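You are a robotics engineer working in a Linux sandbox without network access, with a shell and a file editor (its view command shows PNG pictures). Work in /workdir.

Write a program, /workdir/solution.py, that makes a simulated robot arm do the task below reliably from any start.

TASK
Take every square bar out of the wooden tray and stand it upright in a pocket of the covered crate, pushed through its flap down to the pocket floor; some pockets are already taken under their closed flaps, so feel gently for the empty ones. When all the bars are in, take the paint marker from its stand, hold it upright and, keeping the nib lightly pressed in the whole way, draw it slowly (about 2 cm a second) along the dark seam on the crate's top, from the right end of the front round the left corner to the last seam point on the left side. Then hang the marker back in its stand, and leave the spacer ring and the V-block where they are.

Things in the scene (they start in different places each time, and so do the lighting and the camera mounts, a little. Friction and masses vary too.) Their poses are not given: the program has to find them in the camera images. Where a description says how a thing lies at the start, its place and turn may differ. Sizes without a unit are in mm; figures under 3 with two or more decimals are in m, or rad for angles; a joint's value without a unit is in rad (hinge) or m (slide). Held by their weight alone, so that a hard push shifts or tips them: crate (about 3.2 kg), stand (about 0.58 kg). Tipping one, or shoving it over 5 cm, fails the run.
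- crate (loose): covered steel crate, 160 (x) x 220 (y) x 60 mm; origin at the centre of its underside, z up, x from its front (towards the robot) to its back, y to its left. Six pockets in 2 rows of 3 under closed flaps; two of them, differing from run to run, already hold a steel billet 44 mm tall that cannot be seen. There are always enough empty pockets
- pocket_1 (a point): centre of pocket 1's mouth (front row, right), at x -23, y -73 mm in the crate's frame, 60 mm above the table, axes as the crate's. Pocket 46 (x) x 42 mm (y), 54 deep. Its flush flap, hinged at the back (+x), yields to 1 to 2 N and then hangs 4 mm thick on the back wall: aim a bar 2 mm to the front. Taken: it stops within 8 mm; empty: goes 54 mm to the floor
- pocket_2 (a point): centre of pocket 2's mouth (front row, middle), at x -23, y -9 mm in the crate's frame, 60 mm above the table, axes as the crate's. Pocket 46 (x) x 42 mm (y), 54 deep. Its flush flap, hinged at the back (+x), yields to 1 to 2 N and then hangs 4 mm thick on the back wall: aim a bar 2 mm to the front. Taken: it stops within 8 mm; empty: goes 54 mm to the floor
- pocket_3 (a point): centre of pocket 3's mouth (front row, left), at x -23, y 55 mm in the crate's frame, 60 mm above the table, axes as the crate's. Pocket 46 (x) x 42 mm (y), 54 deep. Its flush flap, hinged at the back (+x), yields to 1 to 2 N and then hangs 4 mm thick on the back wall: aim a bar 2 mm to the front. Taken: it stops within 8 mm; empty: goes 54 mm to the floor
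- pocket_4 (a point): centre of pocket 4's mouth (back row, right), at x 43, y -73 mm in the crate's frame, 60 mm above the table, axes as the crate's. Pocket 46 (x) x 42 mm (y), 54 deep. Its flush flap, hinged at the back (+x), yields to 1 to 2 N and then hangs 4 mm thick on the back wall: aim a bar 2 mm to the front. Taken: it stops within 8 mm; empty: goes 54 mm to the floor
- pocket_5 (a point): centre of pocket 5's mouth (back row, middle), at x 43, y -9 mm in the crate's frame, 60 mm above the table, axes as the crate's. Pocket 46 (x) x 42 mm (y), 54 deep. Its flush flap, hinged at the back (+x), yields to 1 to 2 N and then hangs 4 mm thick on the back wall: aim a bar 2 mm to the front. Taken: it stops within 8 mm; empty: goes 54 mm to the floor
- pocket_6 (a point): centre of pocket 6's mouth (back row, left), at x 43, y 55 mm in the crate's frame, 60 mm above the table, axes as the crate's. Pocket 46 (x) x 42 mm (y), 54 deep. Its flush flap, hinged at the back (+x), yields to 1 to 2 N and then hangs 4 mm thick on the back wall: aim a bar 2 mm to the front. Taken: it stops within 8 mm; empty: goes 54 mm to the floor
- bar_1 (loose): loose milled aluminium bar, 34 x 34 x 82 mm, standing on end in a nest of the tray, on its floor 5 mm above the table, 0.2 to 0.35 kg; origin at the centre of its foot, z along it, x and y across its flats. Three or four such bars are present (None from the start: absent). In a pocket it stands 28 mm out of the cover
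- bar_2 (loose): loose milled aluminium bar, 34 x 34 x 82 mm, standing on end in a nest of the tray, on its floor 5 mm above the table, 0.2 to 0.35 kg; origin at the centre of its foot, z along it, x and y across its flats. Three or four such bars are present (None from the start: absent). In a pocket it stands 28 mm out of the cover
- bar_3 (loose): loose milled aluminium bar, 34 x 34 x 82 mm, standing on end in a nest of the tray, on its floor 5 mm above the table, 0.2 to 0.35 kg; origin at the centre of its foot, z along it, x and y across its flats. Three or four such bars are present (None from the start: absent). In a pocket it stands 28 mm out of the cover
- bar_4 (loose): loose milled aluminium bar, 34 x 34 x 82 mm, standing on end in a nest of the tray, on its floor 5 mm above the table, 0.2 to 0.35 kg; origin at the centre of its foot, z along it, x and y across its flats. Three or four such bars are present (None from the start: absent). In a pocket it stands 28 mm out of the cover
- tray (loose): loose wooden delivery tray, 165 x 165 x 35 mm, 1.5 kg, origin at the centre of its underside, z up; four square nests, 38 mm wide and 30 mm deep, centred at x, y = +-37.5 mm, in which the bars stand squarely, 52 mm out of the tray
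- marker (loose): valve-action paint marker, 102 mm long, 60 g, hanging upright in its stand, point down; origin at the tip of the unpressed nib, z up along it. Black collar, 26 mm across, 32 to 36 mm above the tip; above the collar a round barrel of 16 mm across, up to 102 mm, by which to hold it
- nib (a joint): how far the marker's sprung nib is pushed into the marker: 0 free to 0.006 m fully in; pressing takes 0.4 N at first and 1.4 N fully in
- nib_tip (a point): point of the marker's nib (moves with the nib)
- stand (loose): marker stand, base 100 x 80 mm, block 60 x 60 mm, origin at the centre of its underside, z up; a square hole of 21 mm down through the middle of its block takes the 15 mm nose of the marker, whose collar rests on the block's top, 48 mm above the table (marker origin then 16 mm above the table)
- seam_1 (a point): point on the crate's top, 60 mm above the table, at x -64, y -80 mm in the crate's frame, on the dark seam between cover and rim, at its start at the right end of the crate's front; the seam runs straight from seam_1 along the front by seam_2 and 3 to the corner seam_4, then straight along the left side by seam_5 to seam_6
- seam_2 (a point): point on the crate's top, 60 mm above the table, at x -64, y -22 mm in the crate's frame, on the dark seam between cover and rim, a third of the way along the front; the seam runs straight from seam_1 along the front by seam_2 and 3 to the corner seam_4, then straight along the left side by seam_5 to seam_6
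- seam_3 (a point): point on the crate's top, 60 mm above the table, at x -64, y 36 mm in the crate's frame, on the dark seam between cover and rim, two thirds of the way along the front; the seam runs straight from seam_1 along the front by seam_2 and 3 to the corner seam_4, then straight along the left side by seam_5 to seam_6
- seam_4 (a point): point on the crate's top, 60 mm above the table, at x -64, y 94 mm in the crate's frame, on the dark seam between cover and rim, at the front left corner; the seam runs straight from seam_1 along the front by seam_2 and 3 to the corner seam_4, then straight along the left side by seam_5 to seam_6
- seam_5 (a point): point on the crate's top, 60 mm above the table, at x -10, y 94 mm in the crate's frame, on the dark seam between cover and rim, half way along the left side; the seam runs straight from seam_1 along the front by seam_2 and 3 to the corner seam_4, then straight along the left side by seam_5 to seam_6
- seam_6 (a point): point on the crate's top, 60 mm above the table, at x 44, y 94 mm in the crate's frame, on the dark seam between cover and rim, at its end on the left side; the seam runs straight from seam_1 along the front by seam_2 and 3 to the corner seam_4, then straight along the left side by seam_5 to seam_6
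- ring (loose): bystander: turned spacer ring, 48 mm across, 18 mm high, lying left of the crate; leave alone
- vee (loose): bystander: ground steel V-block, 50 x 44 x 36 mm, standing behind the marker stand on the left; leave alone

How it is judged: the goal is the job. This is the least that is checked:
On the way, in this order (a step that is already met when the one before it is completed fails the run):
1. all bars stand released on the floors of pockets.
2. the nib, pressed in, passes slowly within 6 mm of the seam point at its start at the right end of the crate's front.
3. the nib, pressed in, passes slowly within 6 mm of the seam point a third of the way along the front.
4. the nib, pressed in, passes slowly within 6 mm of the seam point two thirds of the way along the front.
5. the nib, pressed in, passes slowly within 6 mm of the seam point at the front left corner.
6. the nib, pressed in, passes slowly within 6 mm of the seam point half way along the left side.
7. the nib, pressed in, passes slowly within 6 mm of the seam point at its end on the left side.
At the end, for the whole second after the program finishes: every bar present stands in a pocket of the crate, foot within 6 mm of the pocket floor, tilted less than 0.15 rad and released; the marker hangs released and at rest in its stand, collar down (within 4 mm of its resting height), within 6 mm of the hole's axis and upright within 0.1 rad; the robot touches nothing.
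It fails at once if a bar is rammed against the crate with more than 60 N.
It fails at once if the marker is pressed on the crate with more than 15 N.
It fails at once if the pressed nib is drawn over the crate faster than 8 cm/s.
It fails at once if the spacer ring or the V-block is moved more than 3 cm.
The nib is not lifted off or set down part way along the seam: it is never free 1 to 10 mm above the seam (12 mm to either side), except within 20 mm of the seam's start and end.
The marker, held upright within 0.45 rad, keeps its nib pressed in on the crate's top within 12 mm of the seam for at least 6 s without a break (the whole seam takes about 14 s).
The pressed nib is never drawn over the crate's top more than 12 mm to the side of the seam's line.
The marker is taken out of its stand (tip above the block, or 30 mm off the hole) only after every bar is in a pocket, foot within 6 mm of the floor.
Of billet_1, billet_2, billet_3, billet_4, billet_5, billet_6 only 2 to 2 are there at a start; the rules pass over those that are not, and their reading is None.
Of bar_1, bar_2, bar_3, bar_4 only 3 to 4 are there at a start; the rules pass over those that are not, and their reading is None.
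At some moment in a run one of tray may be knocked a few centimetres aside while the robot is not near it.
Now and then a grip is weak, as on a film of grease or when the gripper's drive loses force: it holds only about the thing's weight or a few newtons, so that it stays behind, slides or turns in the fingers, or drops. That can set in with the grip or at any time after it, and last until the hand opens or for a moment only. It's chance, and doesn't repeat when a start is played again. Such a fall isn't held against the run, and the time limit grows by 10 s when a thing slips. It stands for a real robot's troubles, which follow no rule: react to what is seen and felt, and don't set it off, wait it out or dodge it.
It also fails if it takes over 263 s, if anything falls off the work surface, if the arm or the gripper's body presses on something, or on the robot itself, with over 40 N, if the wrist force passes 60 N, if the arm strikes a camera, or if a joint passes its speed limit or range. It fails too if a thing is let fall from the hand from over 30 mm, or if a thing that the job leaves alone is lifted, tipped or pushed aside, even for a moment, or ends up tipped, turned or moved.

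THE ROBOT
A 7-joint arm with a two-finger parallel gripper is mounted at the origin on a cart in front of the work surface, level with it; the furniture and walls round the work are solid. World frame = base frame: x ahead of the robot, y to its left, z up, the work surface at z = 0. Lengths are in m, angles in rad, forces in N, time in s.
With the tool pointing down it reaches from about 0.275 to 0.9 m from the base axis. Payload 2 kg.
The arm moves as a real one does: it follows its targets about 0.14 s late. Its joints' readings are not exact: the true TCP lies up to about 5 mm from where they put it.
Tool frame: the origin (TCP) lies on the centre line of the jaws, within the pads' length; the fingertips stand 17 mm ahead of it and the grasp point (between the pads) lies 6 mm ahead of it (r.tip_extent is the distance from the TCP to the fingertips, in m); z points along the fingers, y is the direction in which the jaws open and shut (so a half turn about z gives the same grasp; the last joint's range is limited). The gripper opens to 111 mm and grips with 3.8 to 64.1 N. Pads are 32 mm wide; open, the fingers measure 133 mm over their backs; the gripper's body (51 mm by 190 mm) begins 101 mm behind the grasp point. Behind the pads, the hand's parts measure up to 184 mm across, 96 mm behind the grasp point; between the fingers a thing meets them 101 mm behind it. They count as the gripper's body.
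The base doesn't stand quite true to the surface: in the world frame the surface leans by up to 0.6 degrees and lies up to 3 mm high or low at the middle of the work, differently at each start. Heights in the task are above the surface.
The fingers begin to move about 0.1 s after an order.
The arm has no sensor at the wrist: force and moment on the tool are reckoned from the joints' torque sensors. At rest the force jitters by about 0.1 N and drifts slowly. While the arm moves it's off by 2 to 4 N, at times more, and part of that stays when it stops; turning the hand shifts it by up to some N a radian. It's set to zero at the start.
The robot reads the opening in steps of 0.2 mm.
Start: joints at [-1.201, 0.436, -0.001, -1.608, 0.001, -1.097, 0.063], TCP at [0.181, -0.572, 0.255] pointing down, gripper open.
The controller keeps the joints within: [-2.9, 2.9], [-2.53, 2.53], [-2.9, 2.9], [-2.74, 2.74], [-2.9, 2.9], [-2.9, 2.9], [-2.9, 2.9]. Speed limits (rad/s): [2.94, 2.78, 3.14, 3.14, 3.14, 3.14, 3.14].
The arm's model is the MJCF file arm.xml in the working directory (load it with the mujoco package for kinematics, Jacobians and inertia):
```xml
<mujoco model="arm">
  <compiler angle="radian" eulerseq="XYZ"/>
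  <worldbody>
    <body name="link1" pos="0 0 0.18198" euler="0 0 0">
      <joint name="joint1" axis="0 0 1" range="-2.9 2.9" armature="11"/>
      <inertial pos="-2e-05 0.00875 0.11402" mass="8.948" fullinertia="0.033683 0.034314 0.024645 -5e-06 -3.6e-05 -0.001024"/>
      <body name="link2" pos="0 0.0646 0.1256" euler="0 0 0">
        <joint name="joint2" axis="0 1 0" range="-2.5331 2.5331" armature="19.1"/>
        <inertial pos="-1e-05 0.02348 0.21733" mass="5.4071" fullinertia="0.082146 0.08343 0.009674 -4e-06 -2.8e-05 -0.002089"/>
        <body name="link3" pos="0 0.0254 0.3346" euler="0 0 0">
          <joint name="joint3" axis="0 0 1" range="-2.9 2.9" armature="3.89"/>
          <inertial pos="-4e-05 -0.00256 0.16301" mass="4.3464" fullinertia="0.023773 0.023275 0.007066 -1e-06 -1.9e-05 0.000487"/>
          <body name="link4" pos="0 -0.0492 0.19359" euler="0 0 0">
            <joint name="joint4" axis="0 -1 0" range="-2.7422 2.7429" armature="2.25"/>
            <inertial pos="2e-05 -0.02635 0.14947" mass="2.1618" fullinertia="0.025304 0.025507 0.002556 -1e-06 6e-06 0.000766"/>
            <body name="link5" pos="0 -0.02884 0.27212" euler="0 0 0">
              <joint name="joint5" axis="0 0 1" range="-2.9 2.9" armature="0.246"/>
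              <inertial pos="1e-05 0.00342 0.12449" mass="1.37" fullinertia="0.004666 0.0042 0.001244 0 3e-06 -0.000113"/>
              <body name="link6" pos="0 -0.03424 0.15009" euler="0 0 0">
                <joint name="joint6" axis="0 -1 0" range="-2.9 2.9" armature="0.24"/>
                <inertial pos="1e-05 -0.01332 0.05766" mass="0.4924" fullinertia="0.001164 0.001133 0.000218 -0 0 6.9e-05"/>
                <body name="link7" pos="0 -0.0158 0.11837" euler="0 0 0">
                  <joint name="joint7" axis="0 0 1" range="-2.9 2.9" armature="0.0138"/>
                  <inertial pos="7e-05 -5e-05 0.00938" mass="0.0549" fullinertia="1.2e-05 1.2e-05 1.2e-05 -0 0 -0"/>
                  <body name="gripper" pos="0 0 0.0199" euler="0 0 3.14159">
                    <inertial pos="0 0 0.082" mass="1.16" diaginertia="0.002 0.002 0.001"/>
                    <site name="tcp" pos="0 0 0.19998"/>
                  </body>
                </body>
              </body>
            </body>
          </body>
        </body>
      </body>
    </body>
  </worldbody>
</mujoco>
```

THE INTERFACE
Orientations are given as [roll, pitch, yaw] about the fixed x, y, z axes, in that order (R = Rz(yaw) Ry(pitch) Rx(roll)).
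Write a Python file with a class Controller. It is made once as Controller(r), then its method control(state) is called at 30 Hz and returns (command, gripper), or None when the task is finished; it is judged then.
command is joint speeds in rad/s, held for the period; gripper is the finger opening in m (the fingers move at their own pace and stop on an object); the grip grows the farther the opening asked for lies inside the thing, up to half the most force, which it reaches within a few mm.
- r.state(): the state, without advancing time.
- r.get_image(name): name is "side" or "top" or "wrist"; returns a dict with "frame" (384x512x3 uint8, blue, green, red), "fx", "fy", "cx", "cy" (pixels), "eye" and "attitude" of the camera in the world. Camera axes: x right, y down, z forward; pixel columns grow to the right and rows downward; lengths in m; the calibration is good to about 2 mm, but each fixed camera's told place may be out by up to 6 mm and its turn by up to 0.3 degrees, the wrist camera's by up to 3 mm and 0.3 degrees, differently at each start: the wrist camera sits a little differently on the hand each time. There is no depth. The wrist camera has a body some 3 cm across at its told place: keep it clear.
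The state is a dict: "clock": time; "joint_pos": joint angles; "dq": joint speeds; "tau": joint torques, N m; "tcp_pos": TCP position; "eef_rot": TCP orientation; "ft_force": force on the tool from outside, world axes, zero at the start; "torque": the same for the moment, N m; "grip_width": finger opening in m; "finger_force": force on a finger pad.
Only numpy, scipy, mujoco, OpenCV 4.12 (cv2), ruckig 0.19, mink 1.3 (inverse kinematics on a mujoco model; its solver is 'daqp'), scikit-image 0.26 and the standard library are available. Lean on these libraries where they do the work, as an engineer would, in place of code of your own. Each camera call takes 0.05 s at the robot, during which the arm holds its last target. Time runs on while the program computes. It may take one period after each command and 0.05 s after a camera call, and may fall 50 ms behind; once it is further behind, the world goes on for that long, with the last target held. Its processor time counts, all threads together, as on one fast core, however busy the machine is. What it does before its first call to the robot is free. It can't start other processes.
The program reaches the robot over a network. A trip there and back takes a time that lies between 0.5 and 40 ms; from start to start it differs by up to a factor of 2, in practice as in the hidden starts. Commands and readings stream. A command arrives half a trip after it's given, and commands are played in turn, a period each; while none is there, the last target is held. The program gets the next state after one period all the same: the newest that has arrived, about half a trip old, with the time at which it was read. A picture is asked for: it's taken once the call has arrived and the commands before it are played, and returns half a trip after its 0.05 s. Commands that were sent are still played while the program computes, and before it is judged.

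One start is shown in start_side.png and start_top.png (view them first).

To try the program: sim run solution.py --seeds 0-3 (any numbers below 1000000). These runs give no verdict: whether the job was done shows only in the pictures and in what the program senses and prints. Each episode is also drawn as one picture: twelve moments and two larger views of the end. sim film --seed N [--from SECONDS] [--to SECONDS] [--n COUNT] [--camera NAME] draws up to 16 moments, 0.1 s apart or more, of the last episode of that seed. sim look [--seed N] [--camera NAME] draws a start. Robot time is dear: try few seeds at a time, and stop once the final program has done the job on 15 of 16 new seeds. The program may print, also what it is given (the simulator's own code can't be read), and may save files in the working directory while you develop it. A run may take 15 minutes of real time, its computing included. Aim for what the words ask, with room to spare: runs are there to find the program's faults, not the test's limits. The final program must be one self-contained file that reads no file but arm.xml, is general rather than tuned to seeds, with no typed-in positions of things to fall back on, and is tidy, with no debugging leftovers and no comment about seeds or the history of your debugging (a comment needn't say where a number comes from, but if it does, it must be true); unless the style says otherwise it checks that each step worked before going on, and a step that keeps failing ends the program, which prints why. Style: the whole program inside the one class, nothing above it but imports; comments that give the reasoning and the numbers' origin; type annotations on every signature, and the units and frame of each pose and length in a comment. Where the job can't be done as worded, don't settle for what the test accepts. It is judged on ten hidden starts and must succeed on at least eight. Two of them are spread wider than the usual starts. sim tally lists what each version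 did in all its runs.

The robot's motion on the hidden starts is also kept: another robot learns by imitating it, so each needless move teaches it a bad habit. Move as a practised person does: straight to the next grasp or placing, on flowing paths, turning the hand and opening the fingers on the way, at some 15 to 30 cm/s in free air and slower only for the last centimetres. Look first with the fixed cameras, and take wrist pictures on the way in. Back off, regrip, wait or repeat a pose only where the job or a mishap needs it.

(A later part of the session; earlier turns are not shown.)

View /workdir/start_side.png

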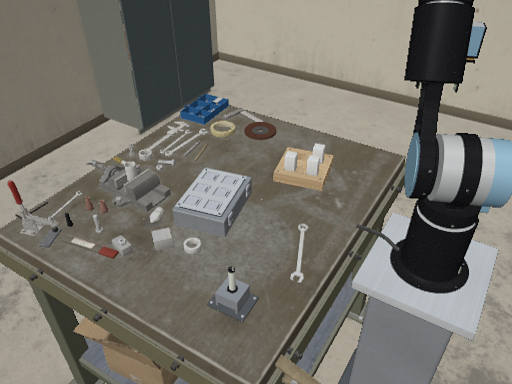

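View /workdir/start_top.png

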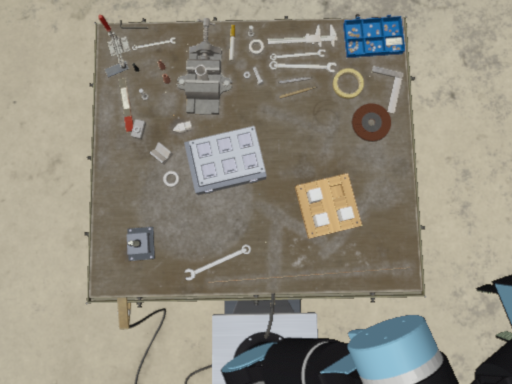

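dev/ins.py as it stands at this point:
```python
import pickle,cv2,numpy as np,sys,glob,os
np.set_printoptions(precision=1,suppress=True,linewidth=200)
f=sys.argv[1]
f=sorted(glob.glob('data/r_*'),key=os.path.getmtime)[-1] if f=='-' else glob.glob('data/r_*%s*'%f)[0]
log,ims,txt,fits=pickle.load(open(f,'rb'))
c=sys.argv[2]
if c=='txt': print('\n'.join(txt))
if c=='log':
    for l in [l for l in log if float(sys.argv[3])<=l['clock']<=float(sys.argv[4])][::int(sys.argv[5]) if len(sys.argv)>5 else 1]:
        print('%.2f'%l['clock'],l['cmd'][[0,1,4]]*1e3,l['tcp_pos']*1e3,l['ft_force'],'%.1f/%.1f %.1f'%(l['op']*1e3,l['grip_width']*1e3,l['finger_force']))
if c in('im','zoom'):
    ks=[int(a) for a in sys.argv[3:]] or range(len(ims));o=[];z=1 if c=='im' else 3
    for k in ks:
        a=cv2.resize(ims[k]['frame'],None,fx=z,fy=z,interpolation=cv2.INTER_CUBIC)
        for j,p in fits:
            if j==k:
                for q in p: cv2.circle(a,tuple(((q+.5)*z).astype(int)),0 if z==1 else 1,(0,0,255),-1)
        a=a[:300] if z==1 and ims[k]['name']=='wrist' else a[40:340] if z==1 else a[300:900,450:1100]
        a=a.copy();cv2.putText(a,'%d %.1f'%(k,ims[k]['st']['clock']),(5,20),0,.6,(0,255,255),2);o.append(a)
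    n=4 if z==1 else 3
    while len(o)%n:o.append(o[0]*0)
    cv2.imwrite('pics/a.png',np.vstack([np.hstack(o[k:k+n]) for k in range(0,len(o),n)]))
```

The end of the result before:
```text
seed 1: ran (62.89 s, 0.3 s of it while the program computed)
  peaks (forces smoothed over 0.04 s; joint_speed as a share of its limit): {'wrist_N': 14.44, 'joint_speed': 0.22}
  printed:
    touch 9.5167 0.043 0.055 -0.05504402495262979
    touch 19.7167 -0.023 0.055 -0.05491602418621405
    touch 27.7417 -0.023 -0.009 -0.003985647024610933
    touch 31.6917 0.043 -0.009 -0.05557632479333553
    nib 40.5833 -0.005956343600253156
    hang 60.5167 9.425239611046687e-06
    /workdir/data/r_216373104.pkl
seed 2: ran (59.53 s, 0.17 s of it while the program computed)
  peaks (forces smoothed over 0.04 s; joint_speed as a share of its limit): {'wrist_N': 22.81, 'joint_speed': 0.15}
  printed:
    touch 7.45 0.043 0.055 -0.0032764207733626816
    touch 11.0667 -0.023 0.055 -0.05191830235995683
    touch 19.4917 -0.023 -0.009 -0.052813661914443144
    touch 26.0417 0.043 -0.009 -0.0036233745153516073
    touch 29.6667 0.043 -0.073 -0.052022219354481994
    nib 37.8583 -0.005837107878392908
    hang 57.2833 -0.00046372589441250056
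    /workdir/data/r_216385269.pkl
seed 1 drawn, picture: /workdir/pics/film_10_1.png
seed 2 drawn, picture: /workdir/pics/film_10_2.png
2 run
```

```bash
cd /workdir; python dev/ins.py 373104 txt | cut -c1-200 | grep -v press;  python dev/ins.py 385269 txt | cut -c1-200| grep -v press; python dev/ins.py 385269 log 7 8; python dev/ins.py 385269 log 37 38.6;python dev/ins.py 385269 zoom 4 17 18 19 20 21 22 36 37
```

View /workdir/pics/a.png

View /workdir/pics/film_10_2.png

```text
0.00 #1 fit ['finger_edges'] [ 181.8 -570.4  256.1    0.     0.   -72.4] q=0.85 d=[-0.9  1.6  1.   0.   0.   0.1] hand 
0.00 #1 search ['tray_look'] 0.75 [ 430. -260.   35.    0.    0.   40.]
0.00 #1 search ['crate_look'] 0.93 [650.  70.  60.   0.   0.  15.]
0.00 #1 fit ['crate_edges'] [651.2  70.9  60.    0.    0.   12.8] q=0.89 d=[ 1.4  0.6 -0.   0.   0.  -2.2] hand 
0.00 #1 search ['stand_look'] 0.85 [386. 372.  35.   0.   0.  10.]
2.08 #2 search ['tray_look'] 0.71 [ 439. -272.   35.    0.    0.   40.]
2.53 #3 fit ['bar_edges'] [ 489.6 -276.7    5.2   -0.     0.    39.7] q=1.00 d=[-1.7  1.3  0.2 -0.   0.  -0.3] hand [   1.8   -4.8 -141.9    0.2    0.1    0.4]
5.75 #4 fit ['held_bar_edges'] [632.7  38.8 110.9  -0.1  -0.2  19.6] q=0.98 d=[-0.3  0.2 -0.1  0.   0.1  0. ] hand [ -0.3   0.2 -77.1   0.    0.1   0. ]
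5.75 #4 fit ['crate_edges'] [658.9  62.6  60.6   0.4   0.1  12.2] q=0.99 d=[ 5.7 -9.8  0.6  0.4  0.1 -0.6] hand [  32.1   13.8 -127.6    0.4    0.4   -7.5]
6.33 #5 fit ['held_bar_edges'] [685.5 123.5 109.7   0.   -0.2  12.9] q=0.79 d=[-0.2  0.2  0.5  0.   0.1  0. ] hand [ -0.2   0.2 -76.5   0.    0.1   0. ]
6.33 #5 fit ['crate_edges'] [658.1  63.4  59.5   0.4   0.1  12.2] q=1.00 d=[-0.6  0.9 -1.  -0.  -0.   0. ] hand [ -40.5  -52.3 -126.5    0.4    0.4   -0.7]
12.28 #7 search ['tray_look'] 0.64 [ 439.8 -268.8   35.2    0.     0.    39.7]
12.69 #8 fit ['bar_edges'] [ 383.9 -268.2    5.6    0.     0.    39.9] q=1.00 d=[-0.9 -0.8  0.5  0.   0.   0.2] hand [  -7.5    2.3 -147.7    0.5    0.2    1. ]
15.88 #9 fit ['held_bar_edges'] [562.6  20.1 110.3  -0.1   0.1  19.3] q=1.00 d=[-1.1  0.2 -0.1  0.   0.3 -0. ] hand [ -1.1   0.2 -77.1   0.    0.3  -0. ]
15.88 #9 fit ['crate_edges'] [659.   61.9  60.8   0.4   0.2  12.1] q=0.97 d=[ 0.5 -1.6  1.3  0.   0.  -0.1] hand [ 103.6    7.9 -127.     0.4    0.4   -7.2]
16.56 #10 fit ['held_bar_edges'] [620.5 108.4 107.7   0.    0.1  12.7] q=0.91 d=[-1.1  0.2 -0.3  0.   0.2 -0. ] hand [ -1.1   0.2 -77.3   0.    0.2  -0. ]
16.56 #10 fit ['crate_edges'] [658.2  62.9  59.8   0.4   0.3  12.1] q=0.96 d=[-0.6  1.1 -1.1 -0.   0.1 -0. ] hand [  25.6  -52.5 -125.3    0.4    0.4   -0.6]
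22.37 #12 search ['tray_look'] 0.65 [ 445.7 -266.9   35.6    0.     0.    43.9]
22.75 #13 fit ['bar_edges'] [ 432.4 -325.4    5.4   -0.     0.    39.9] q=1.00 d=[-12.7   4.5  -0.2  -0.    0.   -4. ] hand [ -16.3   -1.5 -151.3    0.4    0.1   -0.9]
25.87 #14 fit ['held_bar_edges'] [582.  -45.6 110.9  -0.1   0.1  19.7] q=0.97 d=[-0.8  0.2  0.2  0.   0.3 -0. ] hand [ -0.8   0.2 -76.8   0.    0.3  -0. ]
25.87 #14 fit ['crate_edges'] [659.8  61.7  61.3   0.4   0.2  12.1] q=0.95 d=[ 1.2 -1.6  1.6 -0.  -0.1  0. ] hand [ 108.3   75.1 -126.8    0.4    0.5   -7.5]
26.48 #15 fit ['held_bar_edges'] [636.   47.1 109.2  -0.   -0.2  12.8] q=0.94 d=[-0.5  0.2  0.1  0.   0.1  0. ] hand [ -0.5   0.2 -76.9   0.    0.1   0. ]
26.48 #15 fit ['crate_edges'] [658.9  62.7  60.5   0.6   0.2  12.2] q=0.96 d=[-0.6  1.2 -0.8  0.2  0.   0. ] hand [  25.    10.3 -125.7    0.6    0.5   -0.6]
28.64 #16 fit ['held_bar_edges'] [697.8  62.1  71.9  -0.   -0.1  12.2] q=0.88 d=[-0.5  0.1  0.   0.   0.1 -0. ] hand [ -0.5   0.1 -77.    0.    0.1  -0. ]
28.64 #16 fit ['crate_edges'] [658.8  62.9  60.4   0.5   0.2  12.2] q=0.97 d=[-0.   0.2 -0.1 -0.  -0.  -0. ] hand [-38.5   9.2 -88.3   0.5   0.3  -0.1]
34.17 #18 search ['stand_look'] 0.54 [398. 372.  40.   0.   0.  15.]
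34.17 #18 fit ['stand_edges'] [393.1 374.5   1.5   0.   -0.   13.9] q=1.00 d=[-4.1  3.6  1.5  0.  -0.  -1.1] hand [ -35.    61.7 -181.    -0.1    0.2    1.7]
34.56 #19 fit ['stand_edges'] [392.7 373.9   2.7   0.    0.   13.8] q=0.91 d=[-0.5 -0.4  1.3  0.   0.  -0.1] hand [  -3.8    5.7 -170.    -0.2    0.4    1.5]
34.56 #19 fit ['marker_edges'] [392.  374.2  19.3   0.6   1.1  12.2] q=0.77 d=[-0.6  0.4  0.6  0.6  1.1 -0. ] hand [  -4.3    6.1 -153.5    0.4    1.5   -0.2]
35.68 #20 fit ['marker_edges'] [390.5 373.8  10.3   0.    1.1  12.1] q=0.45 d=[-2.9  0.2 -8.8  0.   1.1 -0. ] hand [ -2.9   0.2 -83.8   0.    1.1  -0. ]
38.57 #21 fit ['marker_edges'] [611.3 -27.2 104.7  -0.    0.7  11.9] q=0.40 d=[-0.6  0.3  0.2  0.   0.8 -0. ] hand [ -0.6   0.3 -74.8   0.    0.8  -0. ]
38.57 #21 fit ['crate_edges'] [659.7  62.   61.1   0.5   0.3  12.2] q=0.95 d=[ 0.7 -1.   0.7 -0.1  0.1  0. ] hand [  65.1   77.6 -118.4    0.5    0.3    0.3]
40.78 #22 fit ['marker_edges'] [612.1 -30.1  48.6  -0.    1.6  12.2] q=0.43 d=[-2.8  0.2 -5.9  0.   1.6 -0. ] hand [ -2.8   0.2 -80.9   0.    1.6  -0. ]
40.78 #22 fit ['crate_edges'] [659.7  61.6  60.9   0.5   0.2  12.1] q=0.91 d=[-0.1 -0.4 -0.3  0.  -0.  -0.1] hand [ 63.1  79.8 -68.7   0.5   0.3  -0.1]
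41.83 #23 fit ['marker_edges'] [609.6 -14.   59.3  -0.    2.3  12.2] q=0.37 d=[-1.3  0.4  1.9 -0.   2.4  0. ] hand [ -1.3   0.4 -73.1  -0.    2.4   0. ]
41.83 #23 fit ['crate_edges'] [659.6  61.7  60.8   0.5   0.2  12.2] q=0.92 d=[-0.1  0.1 -0.1  0.  -0.   0. ] hand [ 63.5  63.8 -71.6   0.6   0.3  -0. ]
42.88 #24 fit ['marker_edges'] [603.7   5.3  49.2  -0.    1.3  12.2] q=0.38 d=[-3.1  0.3 -8.2 -0.   1.4  0. ] hand [ -3.1   0.3 -83.2  -0.    1.4   0. ]
42.88 #24 fit ['crate_edges'] [659.3  61.7  60.7   0.5   0.3  12.2] q=0.92 d=[-0.2  0.1 -0.1 -0.   0.  -0. ] hand [ 63.2  43.7 -71.8   0.5   0.3  -0. ]
43.94 #25 fit ['marker_edges'] [602.3  25.5  62.3  -0.    1.8  12.2] q=0.42 d=[-0.3  0.2  4.7  0.   1.8 -0. ] hand [ -0.3   0.2 -70.3   0.    1.8  -0. ]
43.94 #25 fit ['crate_edges'] [659.2  61.9  60.6   0.5   0.3  12.1] q=0.90 d=[-0.1  0.2 -0.1 -0.   0.1 -0. ] hand [ 63.   23.8 -72.    0.5   0.4  -0.1]
44.99 #26 fit ['marker_edges'] [597.2  45.   59.9  -0.    2.3  12.2] q=0.38 d=[-1.3  0.4  2.2 -0.   2.4  0. ] hand [ -1.3   0.4 -72.8  -0.    2.4   0. ]
44.99 #26 fit ['crate_edges'] [658.9  62.   60.4   0.5   0.4  12.1] q=0.91 d=[-0.2  0.1 -0.2 -0.   0.  -0. ] hand [ 62.7   3.9 -72.4   0.5   0.4  -0.1]
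46.04 #27 fit ['marker_edges'] [593.5  64.5  58.1  -0.    0.8  12.2] q=0.40 d=[-0.7  0.3  0.4  0.   0.9 -0. ] hand [ -0.7   0.3 -74.6   0.    0.9  -0. ]
46.04 #27 fit ['crate_edges'] [658.7  62.   60.2   0.4   0.3  12.1] q=0.92 d=[-0.2  0.1 -0.2 -0.  -0.  -0. ] hand [ 62.5 -16.  -72.6   0.4   0.4  -0.1]
47.09 #28 fit ['marker_edges'] [590.2  84.3  65.1  -0.    2.1  12.2] q=0.42 d=[ 0.1  0.3  7.5  0.   2.1 -0. ] hand [  0.1   0.3 -67.5   0.    2.1  -0. ]
47.09 #28 fit ['crate_edges'] [658.5  62.1  60.    0.4   0.4  12.1] q=0.94 d=[-0.2  0.1 -0.2  0.   0.  -0. ] hand [ 62.2 -35.9 -72.7   0.5   0.4  -0.1]
48.15 #29 fit ['marker_edges'] [585.2 103.7  58.4  -0.    0.9  12.2] q=0.42 d=[-0.7  0.3  0.7  0.   0.9 -0. ] hand [ -0.7   0.3 -74.3   0.    0.9  -0. ]
48.15 #29 fit ['crate_edges'] [658.3  62.2  59.8   0.3   0.4  12.1] q=0.94 d=[-0.2  0.2 -0.2 -0.1  0.  -0. ] hand [ 62.  -55.7 -73.    0.3   0.4  -0.1]
49.20 #30 fit ['marker_edges'] [580.8 123.2  57.4  -0.    0.8  12.2] q=0.38 d=[-0.8  0.2  0.1  0.   0.9 -0. ] hand [ -0.8   0.2 -74.9   0.    0.9  -0. ]
49.20 #30 fit ['crate_edges'] [658.   62.2  59.6   0.3   0.4  12. ] q=0.93 d=[-0.2  0.1 -0.2  0.  -0.  -0. ] hand [ 61.8 -75.6 -72.9   0.3   0.4  -0.1]
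50.08 #31 fit ['marker_edges'] [578.  139.9  65.8   0.    2.7  12.2] q=0.42 d=[-0.   0.5  8.4 -0.   2.7  0. ] hand [ -0.    0.5 -66.6  -0.    2.7   0. ]
50.08 #31 fit ['crate_edges'] [657.9  62.3  59.5   0.5   0.5  12.1] q=0.92 d=[-0.1  0.1 -0.1  0.2  0.1  0. ] hand [ 61.7 -92.2 -73.    0.5   0.6  -0.1]
51.13 #32 fit ['marker_edges'] [593.2 144.5  62.1  -0.    1.8  12.2] q=0.37 d=[-0.4  0.6  4.6 -0.   1.8  0. ] hand [ -0.4   0.6 -70.4  -0.    1.8   0. ]
51.13 #32 fit ['crate_edges'] [657.8  62.4  59.4   0.5   0.5  12.1] q=0.92 d=[-0.   0.1 -0.  -0.   0.   0. ] hand [ 45.5 -93.3 -73.2   0.5   0.6  -0.1]
52.19 #33 fit ['marker_edges'] [612.4 148.3  58.8  -0.    1.2  12.1] q=0.40 d=[-0.7  0.3  1.5  0.   1.3 -0. ] hand [ -0.7   0.3 -73.5   0.    1.3  -0. ]
52.19 #33 fit ['crate_edges'] [657.9  62.6  59.1   0.4   0.6  12. ] q=0.91 d=[ 0.1  0.2 -0.3 -0.1  0.1 -0.1] hand [ 25.7 -93.1 -73.2   0.4   0.7  -0.1]
53.24 #34 fit ['marker_edges'] [632.2 152.9  64.4  -0.    2.9  12.1] q=0.47 d=[-0.4  0.5  7.7  0.   3.  -0. ] hand [ -0.4   0.5 -67.3   0.    3.   -0. ]
53.24 #34 fit ['crate_edges'] [657.8  62.7  58.8   0.2   0.5  12.1] q=0.91 d=[-0.1  0.1 -0.3 -0.1 -0.1  0.1] hand [  5.7 -93.1 -72.9   0.3   0.6  -0. ]
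54.29 #35 fit ['marker_edges'] [652.4 157.3  67.6  -0.    3.3  12.1] q=0.50 d=[ 0.3  0.5 11.6  0.   3.4 -0. ] hand [  0.3   0.5 -63.4   0.    3.4  -0. ]
54.29 #35 fit ['crate_edges'] [657.7  62.7  58.6   0.2   0.2  12.2] q=0.95 d=[-0.   0.1 -0.2 -0.1 -0.3  0.1] hand [-14.3 -93.1 -72.3   0.2   0.3   0.1]
55.34 #36 fit ['marker_edges'] [671.9 161.7  67.2  -0.    3.4  12.1] q=0.50 d=[ 0.2  0.5 11.7  0.   3.4 -0. ] hand [  0.2   0.5 -63.3   0.    3.4  -0. ]
55.34 #36 fit ['crate_edges'] [657.7  62.9  58.5   0.1   0.2  12.2] q=0.96 d=[-0.   0.2 -0.  -0.1 -0.   0. ] hand [-34.3 -93.2 -72.    0.1   0.2   0.1]
58.12 #37 fit ['marker_edges'] [394.4 373.   94.8   0.1   1.6  12.5] q=0.37 d=[-0.9  0.4 -0.4  0.   1.6 -0. ] hand [ -0.9   0.4 -75.4   0.    1.6  -0. ]
58.12 #37 fit ['stand_edges'] [392.6 373.9   2.6   0.    0.   13.8] q=1.00 d=[-0.  -0.  -0.1  0.  -0.   0. ] hand [  -2.5    1.6 -167.5   -0.1    0.1    1.4]
0.00 #1 fit ['finger_edges'] [ 178.4 -572.7  260.9    0.     0.   -72.6] q=0.69 d=[-0.2 -2.4  5.5 -0.   0.  -0.1] hand 
0.00 #1 search ['tray_look'] 0.73 [ 538. -180.   35.    0.    0.  -15.]
0.00 #1 search ['crate_look'] 0.91 [575.  50.  60.   0.   0.  -9.]
0.00 #1 fit ['crate_edges'] [574.7  49.   60.    0.   -0.  -11.9] q=0.90 d=[-0.2 -1.   0.   0.  -0.  -2.9] hand 
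0.00 #1 search ['stand_look'] 0.83 [538. 332.  35.   0.   0. -20.]
2.81 #2 search ['tray_look'] 0.58 [ 541. -180.   35.    0.    0.  -19.]
3.20 #3 fit ['bar_edges'] [ 583.  -155.    -2.2    0.    -0.   -16.9] q=1.00 d=[-0.5 -1.8 -7.2  0.  -0.  -1.9] hand [   2.3    5.4 -155.8   -0.     0.2   -0.9]
5.65 #4 fit ['held_bar_edges'] [607.9  -7.3 109.6   0.   -0.3 -14. ] q=0.95 d=[-0.1  1.6  0.   0.  -0.2  0. ] hand [ -0.1   1.6 -77.    0.   -0.2   0. ]
5.65 #4 fit ['crate_edges'] [572.2  48.9  55.9   0.5  -0.2 -12.4] q=0.99 d=[-2.4 -0.6 -4.1  0.5 -0.2 -0.6] hand [ -48.4   47.5 -130.5    0.5   -0.1    1.5]
6.23 #5 fit ['held_bar_edges'] [622.6  92.4 108.    0.   -0.3 -12.4] q=0.85 d=[ 0.   1.6  0.2  0.  -0.3  0. ] hand [  0.    1.6 -76.8   0.   -0.3   0. ]
6.23 #5 fit ['crate_edges'] [570.9  49.   54.6   0.5  -0.3 -12.4] q=1.00 d=[-1.3 -0.2 -1.3 -0.  -0.1  0.1] hand [ -41.2  -52.  -130.1    0.5   -0.2    0.1]
8.35 #6 fit ['held_bar_edges'] [562.  109.3  69.1   0.   -0.2 -12.2] q=0.93 d=[-0.   1.6  0.4  0.  -0.2 -0. ] hand [ -0.    1.6 -76.6   0.   -0.2  -0. ]
8.35 #6 fit ['crate_edges'] [570.3  48.2  54.6   0.4  -0.2 -12.5] q=1.00 d=[-0.5 -0.9 -0.  -0.   0.1 -0.1] hand [ 20.9 -56.4 -91.1   0.4  -0.2  -0.2]
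13.03 #8 search ['tray_look'] 0.74 [ 536.2 -180.    27.8    0.     0.   -16.9]
13.44 #9 fit ['bar_edges'] [ 489.5 -206.4   -2.4   -0.    -0.   -17.2] q=1.00 d=[ 0.5 -1.3 -0.3 -0.  -0.  -0.3] hand [  -2.4   -7.9 -153.4    0.     0.3   -0.3]
15.89 #10 fit ['held_bar_edges'] [523.  -54.  108.7   0.   -0.7 -14.4] q=0.96 d=[ 0.2  1.6 -1.  -0.  -0.5 -0. ] hand [  0.2   1.6 -78.   -0.   -0.5  -0. ]
15.89 #10 fit ['crate_edges'] [573.1  49.6  56.    0.8  -0.1 -12.8] q=0.98 d=[ 2.5  2.   1.4  0.3  0.1 -0.3] hand [  22.8  114.4 -130.9    0.7    0.1    1.6]
16.48 #11 fit ['held_bar_edges'] [545.4  44.7 107.5   0.   -0.6 -12.8] q=0.91 d=[ 0.3  1.7 -0.9  0.  -0.5 -0. ] hand [  0.3   1.7 -77.9   0.   -0.5  -0. ]
16.48 #11 fit ['crate_edges'] [571.9  49.9  55.4   0.8  -0.1 -12.8] q=1.00 d=[-1.3 -0.  -0.5  0.   0.   0. ] hand [  24.9   12.6 -130.     0.7    0.     0. ]
21.25 #13 search ['tray_look'] 0.69 [ 536.4 -181.6   27.6    0.     0.   -17.2]
21.73 #14 fit ['bar_edges'] [ 561.2 -227.9   -2.4   -0.    -0.   -17.1] q=1.00 d=[-0.1  0.6  0.  -0.  -0.   0.1] hand [   1.9   -6.3 -152.    -0.     0.1   -0.1]
24.18 #15 fit ['held_bar_edges'] [590.2 -74.  109.    0.   -0.5 -14.5] q=0.81 d=[ 0.5  1.6  0.1 -0.  -0.5 -0. ] hand [  0.5   1.6 -76.9  -0.   -0.5  -0. ]
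24.18 #15 fit ['crate_edges'] [573.8  52.4  55.5   1.   -0.2 -13.2] q=0.99 d=[ 1.3  2.9  0.   0.2 -0.  -0.4] hand [ -47.1  119.8 -130.4    1.    -0.1    1.4]
24.79 #16 fit ['held_bar_edges'] [610.3  32.9 107.9   0.   -0.4 -13.1] q=0.75 d=[ 0.2  1.6 -0.2  0.  -0.3  0. ] hand [  0.2   1.6 -77.2   0.   -0.3   0. ]
24.79 #16 fit ['crate_edges'] [572.6  52.6  55.4   0.8  -0.2 -13.2] q=1.00 d=[-1.2 -0.2 -0.1 -0.1 -0.1  0. ] hand [ -41.1   12.2 -129.6    0.8   -0.1   -0. ]
26.94 #17 fit ['held_bar_edges'] [597.8 -25.8  66.4  -0.   -0.3 -13.5] q=0.92 d=[ 0.2  1.6 -0.2  0.  -0.4 -0. ] hand [  0.2   1.6 -77.2   0.   -0.4  -0. ]
26.94 #17 fit ['crate_edges'] [573.   51.4  55.3   1.   -0.3 -13.2] q=0.99 d=[ 0.7 -1.  -0.1  0.2 -0.1 -0.1] hand [-41.9  70.9 -88.3   1.   -0.3   0.2]
31.85 #19 search ['stand_look'] 0.50 [540. 334.  40.   0.   0. -15.]
31.85 #19 fit ['stand_edges'] [537.4 335.8  -0.3  -0.   -0.  -16.8] q=1.00 d=[-3.   1.1 -0.3 -0.  -0.  -1.8] hand [ -32.9   69.2 -183.    -0.2    0.2   -3.5]
32.27 #20 fit ['stand_edges'] [536.4 335.8  -1.   -0.    0.  -17. ] q=0.93 d=[-0.9 -0.3 -0.7  0.   0.  -0.2] hand [  -5.8    4.8 -167.1   -0.1    0.    -3.8]
32.27 #20 fit ['marker_edges'] [537.  336.4  15.    0.8  -0.5 -13.2] q=0.62 d=[ 0.4  0.7 -0.   0.8 -0.5 -0. ] hand [  -5.4    5.5 -151.1    0.8   -0.5   -0.1]
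33.48 #21 fit ['marker_edges'] [537.5 336.2  18.9  -0.    1.1 -13.2] q=0.20 d=[ 0.8  0.7  4.   0.   1.1 -0. ] hand [  0.8   0.7 -71.    0.    1.1  -0. ]
35.87 #22 fit ['marker_edges'] [492.7  -8.1 109.6  -0.    2.4 -13.6] q=0.42 d=[ 0.   1.9  5.  -0.   2.4  0. ] hand [  0.    1.9 -70.   -0.    2.4   0. ]
35.87 #22 fit ['crate_edges'] [573.1  51.2  55.9   0.8  -0.1 -12.9] q=0.98 d=[ 0.2 -0.2  0.6 -0.2  0.2  0.3] hand [  64.3   78.4 -123.6    0.8   -0.1    0.7]
38.06 #23 fit ['marker_edges'] [493.1 -10.8  51.6  -0.    2.2 -12.9] q=0.40 d=[-0.4  1.8  3.1 -0.   2.2  0. ] hand [ -0.4   1.8 -71.9  -0.    2.2   0. ]
38.06 #23 fit ['crate_edges'] [573.1  51.   55.7   0.7  -0.  -12.9] q=0.88 d=[ 0.  -0.2 -0.2 -0.1  0.1 -0. ] hand [ 63.8  79.9 -67.8   0.7  -0.   -0. ]
39.11 #24 fit ['marker_edges'] [498.    3.3  53.6   0.   -0.3 -12.9] q=0.23 d=[ 1.5  0.2  2.1  0.  -0.3  0. ] hand [  1.5   0.2 -72.9   0.   -0.3   0. ]
39.11 #24 fit ['crate_edges'] [572.9  51.2  55.6   0.7  -0.  -12.9] q=0.88 d=[-0.2  0.2 -0.  -0.  -0.  -0. ] hand [ 63.8  63.7 -70.9   0.7  -0.   -0. ]
40.16 #25 fit ['marker_edges'] [502.2  24.6  60.4   0.    2.5 -12.9] q=0.37 d=[ 0.7  2.   8.7 -0.   2.5  0. ] hand [  0.7   2.  -66.3  -0.    2.5   0. ]
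40.16 #25 fit ['crate_edges'] [572.7  51.3  55.5   0.7  -0.  -12.9] q=0.89 d=[-0.2  0.1 -0.1  0.   0.  -0. ] hand [ 63.5  43.8 -71.2   0.7  -0.   -0. ]
41.21 #26 fit ['marker_edges'] [504.8  44.2  51.5   0.    1.9 -12.9] q=0.40 d=[-1.   1.7 -0.3 -0.   1.9  0. ] hand [ -1.    1.7 -75.3  -0.    1.9   0. ]
41.21 #26 fit ['crate_edges'] [572.5  51.6  55.4   0.7  -0.  -13. ] q=0.91 d=[-0.3  0.2 -0.1 -0.1  0.  -0. ] hand [ 63.3  24.  -71.4   0.7  -0.   -0.1]
42.26 #27 fit ['marker_edges'] [511.2  63.7  61.5  -0.    2.8 -12.9] q=0.45 d=[ 0.8  2.1  9.5 -0.   2.8  0. ] hand [  0.8   2.1 -65.5  -0.    2.8   0. ]
42.26 #27 fit ['crate_edges'] [572.3  51.8  55.4   0.7  -0.  -12.9] q=0.86 d=[-0.3  0.1 -0.   0.   0.   0. ] hand [ 63.    4.1 -71.6   0.7   0.   -0. ]
43.32 #28 fit ['marker_edges'] [512.8  83.1  46.1  -0.    1.3 -12.9] q=0.43 d=[-2.   1.5 -6.1 -0.   1.3  0. ] hand [ -2.    1.5 -81.1  -0.    1.3   0. ]
43.32 #28 fit ['crate_edges'] [572.   51.9  55.3   0.7  -0.  -13. ] q=0.89 d=[-0.3  0.1 -0.1 -0.  -0.  -0. ] hand [ 62.6 -15.6 -72.    0.7  -0.   -0. ]
44.37 #29 fit ['marker_edges'] [517.4 102.6  47.1  -0.    1.4 -12.9] q=0.42 d=[-1.9  1.6 -5.3 -0.   1.4  0. ] hand [ -1.9   1.6 -80.3  -0.    1.4   0. ]
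44.37 #29 fit ['crate_edges'] [571.8  52.2  55.1   0.6  -0.  -13. ] q=0.88 d=[-0.2  0.2 -0.2 -0.   0.  -0. ] hand [ 62.4 -35.4 -72.3   0.6  -0.   -0.1]
45.42 #30 fit ['marker_edges'] [522.6 122.   51.6  -0.    1.8 -12.9] q=0.43 d=[-1.2  1.7 -0.8 -0.   1.9  0. ] hand [ -1.2   1.7 -75.8  -0.    1.9   0. ]
45.42 #30 fit ['crate_edges'] [571.6  52.2  54.8   0.6   0.1 -13. ] q=0.91 d=[-0.2  0.  -0.3 -0.   0.1 -0. ] hand [ 62.2 -55.4 -72.5   0.6   0.1  -0.1]
46.47 #31 fit ['marker_edges'] [526.6 141.6  48.5  -0.    1.5 -12.9] q=0.42 d=[-1.7  1.7 -3.9 -0.   1.5  0. ] hand [ -1.7   1.7 -78.9  -0.    1.5   0. ]
46.47 #31 fit ['crate_edges'] [571.4  52.3  54.9   0.7   0.2 -13. ] q=0.91 d=[-0.3  0.   0.   0.1  0.1  0. ] hand [ 61.9 -75.3 -72.6   0.7   0.3  -0.1]
47.35 #32 fit ['marker_edges'] [532.3 157.7  57.2  -0.    1.5 -12.9] q=0.38 d=[ 0.3  1.7  4.2 -0.   1.5  0. ] hand [  0.3   1.7 -70.8  -0.    1.5   0. ]
47.35 #32 fit ['crate_edges'] [571.2  52.4  54.8   1.    0.5 -13. ] q=0.94 d=[-0.2  0.1 -0.1  0.3  0.2 -0. ] hand [ 61.8 -92.2 -73.2   1.    0.5  -0.1]
48.41 #33 fit ['marker_edges'] [548.8 155.3  60.5   0.    1.7 -12.9] q=0.37 d=[ 0.8  1.9  7.1 -0.   1.7  0. ] hand [  0.8   1.9 -67.9  -0.    1.7   0. ]
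48.41 #33 fit ['crate_edges'] [571.3  52.5  54.7   1.    0.4 -13. ] q=0.89 d=[ 0.1  0.1 -0.  -0.  -0.   0. ] hand [ 45.7 -93.2 -73.7   1.    0.4  -0. ]
49.46 #34 fit ['marker_edges'] [567.9 150.8  57.7   0.    1.4 -12.9] q=0.40 d=[ 0.5  1.6  4.5 -0.   1.4  0. ] hand [  0.5   1.6 -70.5  -0.    1.4   0. ]
49.46 #34 fit ['crate_edges'] [571.3  52.7  54.8   1.1   0.5 -12.9] q=0.91 d=[0.  0.1 0.1 0.1 0.1 0. ] hand [ 25.8 -93.2 -73.4   1.1   0.5   0. ]
50.51 #35 fit ['marker_edges'] [586.5 146.9  56.3   0.    2.2 -12.9] q=0.42 d=[-0.5  1.9  3.  -0.   2.2  0. ] hand [ -0.5   1.9 -72.   -0.    2.2   0. ]
50.51 #35 fit ['crate_edges'] [571.4  52.8  54.7   1.1   0.6 -12.9] q=0.98 d=[ 0.1  0.1 -0.2  0.   0.   0. ] hand [  5.8 -93.3 -73.6   1.1   0.6   0.1]
51.56 #36 fit ['marker_edges'] [607.2 142.   59.6  -0.    1.9 -13. ] q=0.40 d=[ 0.6  1.9  6.7 -0.   1.9  0. ] hand [  0.6   1.9 -68.3  -0.    1.9   0. ]
51.56 #36 fit ['crate_edges'] [571.4  52.8  54.2   0.9   0.3 -12.9] q=0.97 d=[-0.1  0.1 -0.4 -0.2 -0.2  0. ] hand [-14.3 -93.1 -73.8   0.9   0.3   0.1]
52.61 #37 fit ['marker_edges'] [627.1 137.8  61.4  -0.    2.7 -13. ] q=0.47 d=[ 0.8  2.   9.2 -0.   2.7  0. ] hand [  0.8   2.  -65.8  -0.    2.7   0. ]
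52.61 #37 fit ['crate_edges'] [571.4  53.   54.2   0.8   0.2 -12.9] q=0.97 d=[ 0.   0.2 -0.  -0.1 -0.1 -0. ] hand [-34.4 -93.1 -73.    0.8   0.3   0.1]
54.77 #38 fit ['marker_edges'] [537.3 334.1  92.    0.    1.1 -12.9] q=0.32 d=[-0.7  1.6 -3.3  0.   1.1 -0. ] hand [ -0.7   1.6 -78.3   0.    1.1  -0. ]
54.77 #38 fit ['stand_edges'] [536.3 335.7  -1.   -0.    0.  -17. ] q=1.00 d=[-0.1 -0.1  0.   0.   0.   0. ] hand [  -2.1    2.9 -171.3   -0.     0.    -4.1]
7.02 [622.7  93.9 132. ] [622.8  92.9 133.9] [ 0.5  0.5 -1.6] 32.5/33.9 31.9
7.05 [622.7  93.9 131.6] [623.   93.  133.9] [ 0.3  0.5 -1.7] 32.5/33.9 31.9
7.08 [622.7  93.9 131.2] [623.2  93.1 133.8] [ 0.1  0.5 -1.7] 32.5/33.9 31.9
7.12 [622.7  93.9 130.8] [623.2  93.4 133.6] [ 0.1  0.5 -1.6] 32.5/33.9 31.9
7.15 [622.7  93.9 130.4] [623.2  93.5 133.3] [ 0.2  0.8 -1.5] 32.5/33.9 31.9
7.18 [622.7  93.9 130. ] [623.2  93.6 132.9] [-0.2  0.7 -1.4] 32.5/33.9 31.9
7.22 [622.7  93.9 129.6] [623.1  93.7 132.4] [-0.2  0.9 -1.4] 32.5/33.9 31.9
7.25 [622.7  93.9 129.2] [623.   93.7 131.9] [-0.6  0.7 -1.6] 32.5/33.9 31.9
7.28 [622.7  93.9 128.8] [623.   93.7 131.4] [-0.6  0.7 -1.4] 32.5/33.9 31.9
7.32 [622.7  93.9 128.4] [622.9  93.8 130.8] [-0.7  0.6 -1.6] 32.5/33.9 31.9
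7.35 [622.7  93.9 128. ] [622.8  93.8 130.3] [-0.6  1.1 -1.6] 32.5/33.9 31.9
7.38 [622.7  93.9 127.6] [622.8  93.8 129.8] [-0.4  1.2 -0.9] 32.5/33.9 31.9
7.42 [622.7  93.9 127.2] [622.8  93.8 129.4] [-0.4  1.3 -0.8] 32.5/33.9 31.9
7.45 [622.7  93.9 126.9] [622.8  93.8 129. ] [-2.   1.6  6.6] 32.5/33.9 31.9
7.48 [622.7  93.9 127. ] [622.7  93.8 128.9] [-3.2  1.9 13. ] 32.5/33.9 31.9
7.52 [622.7  93.9 128. ] [622.8  93.9 128.9] [-3.5  1.6 15. ] 32.5/33.9 31.9
7.55 [622.7  93.9 130.1] [622.8  93.9 128.8] [-3.9  1.2 15.6] 32.5/33.9 31.9
7.58 [622.7  93.9 133. ] [622.8  93.9 128.8] [-4.   1.1 15.6] 32.5/33.9 31.9
7.62 [622.7  93.9 136.3] [622.8  93.9 128.9] [-4.   1.  15.6] 32.5/33.9 31.9
7.65 [622.7  93.9 139.4] [622.8  93.9 128.9] [-2.9  0.9 11.3] 32.5/33.9 31.9
7.68 [622.4  94.  141.9] [622.7  93.9 129.3] [ 0.1  0.9 -0.9] 32.5/33.9 31.9
7.72 [621.7  94.1 143.5] [622.4  93.8 130. ] [ 0.3  1.2 -3.1] 32.5/33.9 31.9
7.75 [620.3  94.4 144.2] [621.7  93.7 131.5] [-0.2  1.  -3.8] 32.5/33.9 31.9
7.78 [618.1  94.9 144.3] [621.1  93.5 133.5] [-1.   1.3 -3.4] 32.5/33.9 31.9
7.82 [614.8  95.7 144.3] [620.9  93.6 136. ] [-0.7  1.2 -3.2] 32.5/33.9 31.9
7.85 [610.6  96.6 144.3] [620.9  93.7 138.5] [-0.1  1.  -2.6] 32.5/33.9 31.9
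7.88 [605.6  97.7 144.3] [620.9  94.  140.8] [ 0.5  0.4 -2.5] 32.5/33.9 31.9
7.92 [600.   98.9 144.3] [620.   94.5 142.6] [ 1.5  0.3 -2.2] 32.5/33.9 31.9
7.95 [594.1 100.2 144.3] [618.   95.  143.7] [ 1.3 -0.1 -1.5] 32.5/33.9 31.9
7.98 [588.  101.5 144.3] [614.7  95.7 144.1] [ 1.9 -0.3 -1.6] 32.5/33.9 31.9
37.02 [492.9 -12.5 127.1] [493.2 -12.7 128.6] [-0.4 -0.1  0.6] 14.5/15.3 32.0
37.06 [492.9 -12.5 126.9] [493.2 -12.6 128.4] [-0.4  0.   0.5] 14.5/15.3 32.0
37.09 [492.9 -12.5 126.7] [493.2 -12.6 128.2] [-0.1  0.   0.6] 14.5/15.3 32.0
37.12 [492.9 -12.5 126.6] [493.1 -12.6 127.9] [-0.1  0.2  0.6] 14.5/15.3 32.0
37.16 [492.9 -12.5 126.4] [493.1 -12.6 127.7] [0.  0.1 0.5] 14.5/15.3 32.0
37.19 [492.9 -12.5 126.2] [493.1 -12.6 127.4] [ 0.2 -0.1  0.7] 14.5/15.3 32.0
37.23 [492.9 -12.5 126.1] [493.1 -12.7 127.2] [0.2 0.2 0.6] 14.5/15.3 32.0
37.26 [492.9 -12.5 125.9] [493.1 -12.6 127. ] [0.4 0.6 0.6] 14.5/15.3 32.0
37.29 [492.9 -12.5 125.7] [493.1 -12.6 126.8] [0.3 0.5 0.9] 14.5/15.3 32.0
37.33 [492.9 -12.5 125.6] [493.1 -12.7 126.6] [0.4 0.6 0.9] 14.5/15.3 32.0
37.36 [492.9 -12.5 125.4] [493.1 -12.6 126.4] [0.4 0.7 1.1] 14.5/15.3 32.0
37.39 [492.9 -12.5 125.2] [493.1 -12.7 126.2] [0.4 0.8 1.1] 14.5/15.3 32.0
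37.42 [492.9 -12.5 125.1] [493.1 -12.6 126. ] [0.3 0.9 1. ] 14.5/15.3 32.0
37.46 [492.9 -12.5 124.9] [493.1 -12.6 125.9] [0.3 0.7 1.1] 14.5/15.3 32.0
37.49 [492.9 -12.5 124.7] [493.  -12.6 125.7] [0.4 0.6 1.1] 14.5/15.3 32.0
37.52 [492.9 -12.5 124.6] [493.  -12.6 125.5] [0.4 0.6 1.3] 14.5/15.3 32.0
37.56 [492.9 -12.5 124.4] [493.  -12.7 125.3] [0.2 0.8 1.4] 14.5/15.3 32.0
37.59 [492.9 -12.5 124.2] [493.  -12.6 125.2] [0.5 0.4 1.6] 14.5/15.3 32.0
37.62 [492.9 -12.5 124.1] [493.  -12.7 125. ] [0.6 0.4 1.7] 14.5/15.3 32.0
37.66 [492.9 -12.5 123.9] [493.  -12.7 124.8] [0.6 0.5 1.7] 14.5/15.3 32.0
37.69 [492.9 -12.5 123.7] [493.  -12.6 124.7] [0.5 0.4 1.7] 14.5/15.3 32.0
37.73 [492.9 -12.5 123.6] [493.  -12.7 124.5] [0.5 0.5 1.6] 14.5/15.3 32.0
37.76 [492.9 -12.5 123.4] [492.9 -12.7 124.3] [0.7 0.5 1.7] 14.5/15.3 32.0
37.79 [492.9 -12.5 123.2] [493.  -12.6 124.1] [0.8 0.5 1.9] 14.5/15.3 32.0
37.83 [492.9 -12.5 123.1] [492.9 -12.6 123.9] [0.8 0.4 2.5] 14.5/15.3 32.0
37.86 [492.9 -12.5 123. ] [493.  -12.6 123.8] [0.7 0.3 3.7] 14.5/15.3 32.0
37.89 [492.9 -12.5 123.3] [493.  -12.6 123.7] [0.5 0.4 4.6] 14.5/15.3 32.0
37.92 [492.9 -12.5 124.2] [493.  -12.7 123.6] [0.3 0.2 5.4] 14.5/15.3 32.0
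37.96 [492.9 -12.5 125.3] [493.  -12.6 123.5] [0.2 0.3 6.2] 14.5/15.3 32.0
37.99 [492.9 -12.5 126.1] [493.1 -12.7 123.5] [0.2 0.3 6.1] 14.5/15.3 32.0
38.02 [492.9 -12.5 126.3] [493.  -12.6 123.5] [0.2 0.3 6.2] 14.5/15.3 32.0
38.06 [492.9 -12.5 126.3] [493.  -12.7 123.5] [1.  0.5 5.7] 14.5/15.3 32.0
38.14 [492.9 -12.2 126.3] [492.4 -12.6 124.1] [0.7 0.3 1.5] 14.5/15.3 32.0
38.17 [493.1 -11.7 126.3] [492.  -12.6 124.4] [0.5 0.1 1.2] 14.5/15.3 32.0
38.21 [493.2 -11.  126.3] [491.8 -12.6 124.7] [0.4 0.3 0.9] 14.5/15.3 32.0
38.24 [493.4 -10.4 126.3] [491.9 -12.6 125. ] [0.3 0.2 1.1] 14.5/15.3 32.0
38.27 [493.5  -9.7 126.3] [491.9 -12.6 125.3] [-0. -0.  1.] 14.5/15.3 32.0
38.31 [493.7  -9.1 126.3] [492.  -12.5 125.5] [-0.1 -0.3  0.9] 14.5/15.3 32.0
38.34 [493.8  -8.4 126.3] [492.2 -12.3 125.6] [ 0.  -0.3  1. ] 14.5/15.3 32.0
38.38 [494.   -7.8 126.3] [492.5 -11.9 125.7] [-0.2 -0.3  0.7] 14.5/15.3 32.0
38.41 [494.1  -7.1 126.3] [492.7 -11.3 125.9] [-0.3 -0.6  0.8] 14.5/15.3 32.0
38.44 [494.3  -6.5 126.4] [493.1 -10.6 126. ] [-0.2 -0.6  1. ] 14.5/15.3 32.0
38.48 [494.4  -5.8 126.4] [493.4  -9.8 126.2] [-0.3 -0.7  0.8] 14.5/15.3 32.0
38.51 [494.5  -5.2 126.4] [493.6  -9.1 126.2] [-0.3 -0.6  0.5] 14.5/15.3 32.0
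38.54 [494.7  -4.5 126.4] [493.8  -8.3 126.4] [-0.3 -0.2  0.6] 14.5/15.3 32.0
38.58 [494.8  -3.9 126.4] [494.1  -7.5 126.5] [-0.2 -0.5  0.5] 14.5/15.3 32.0
```

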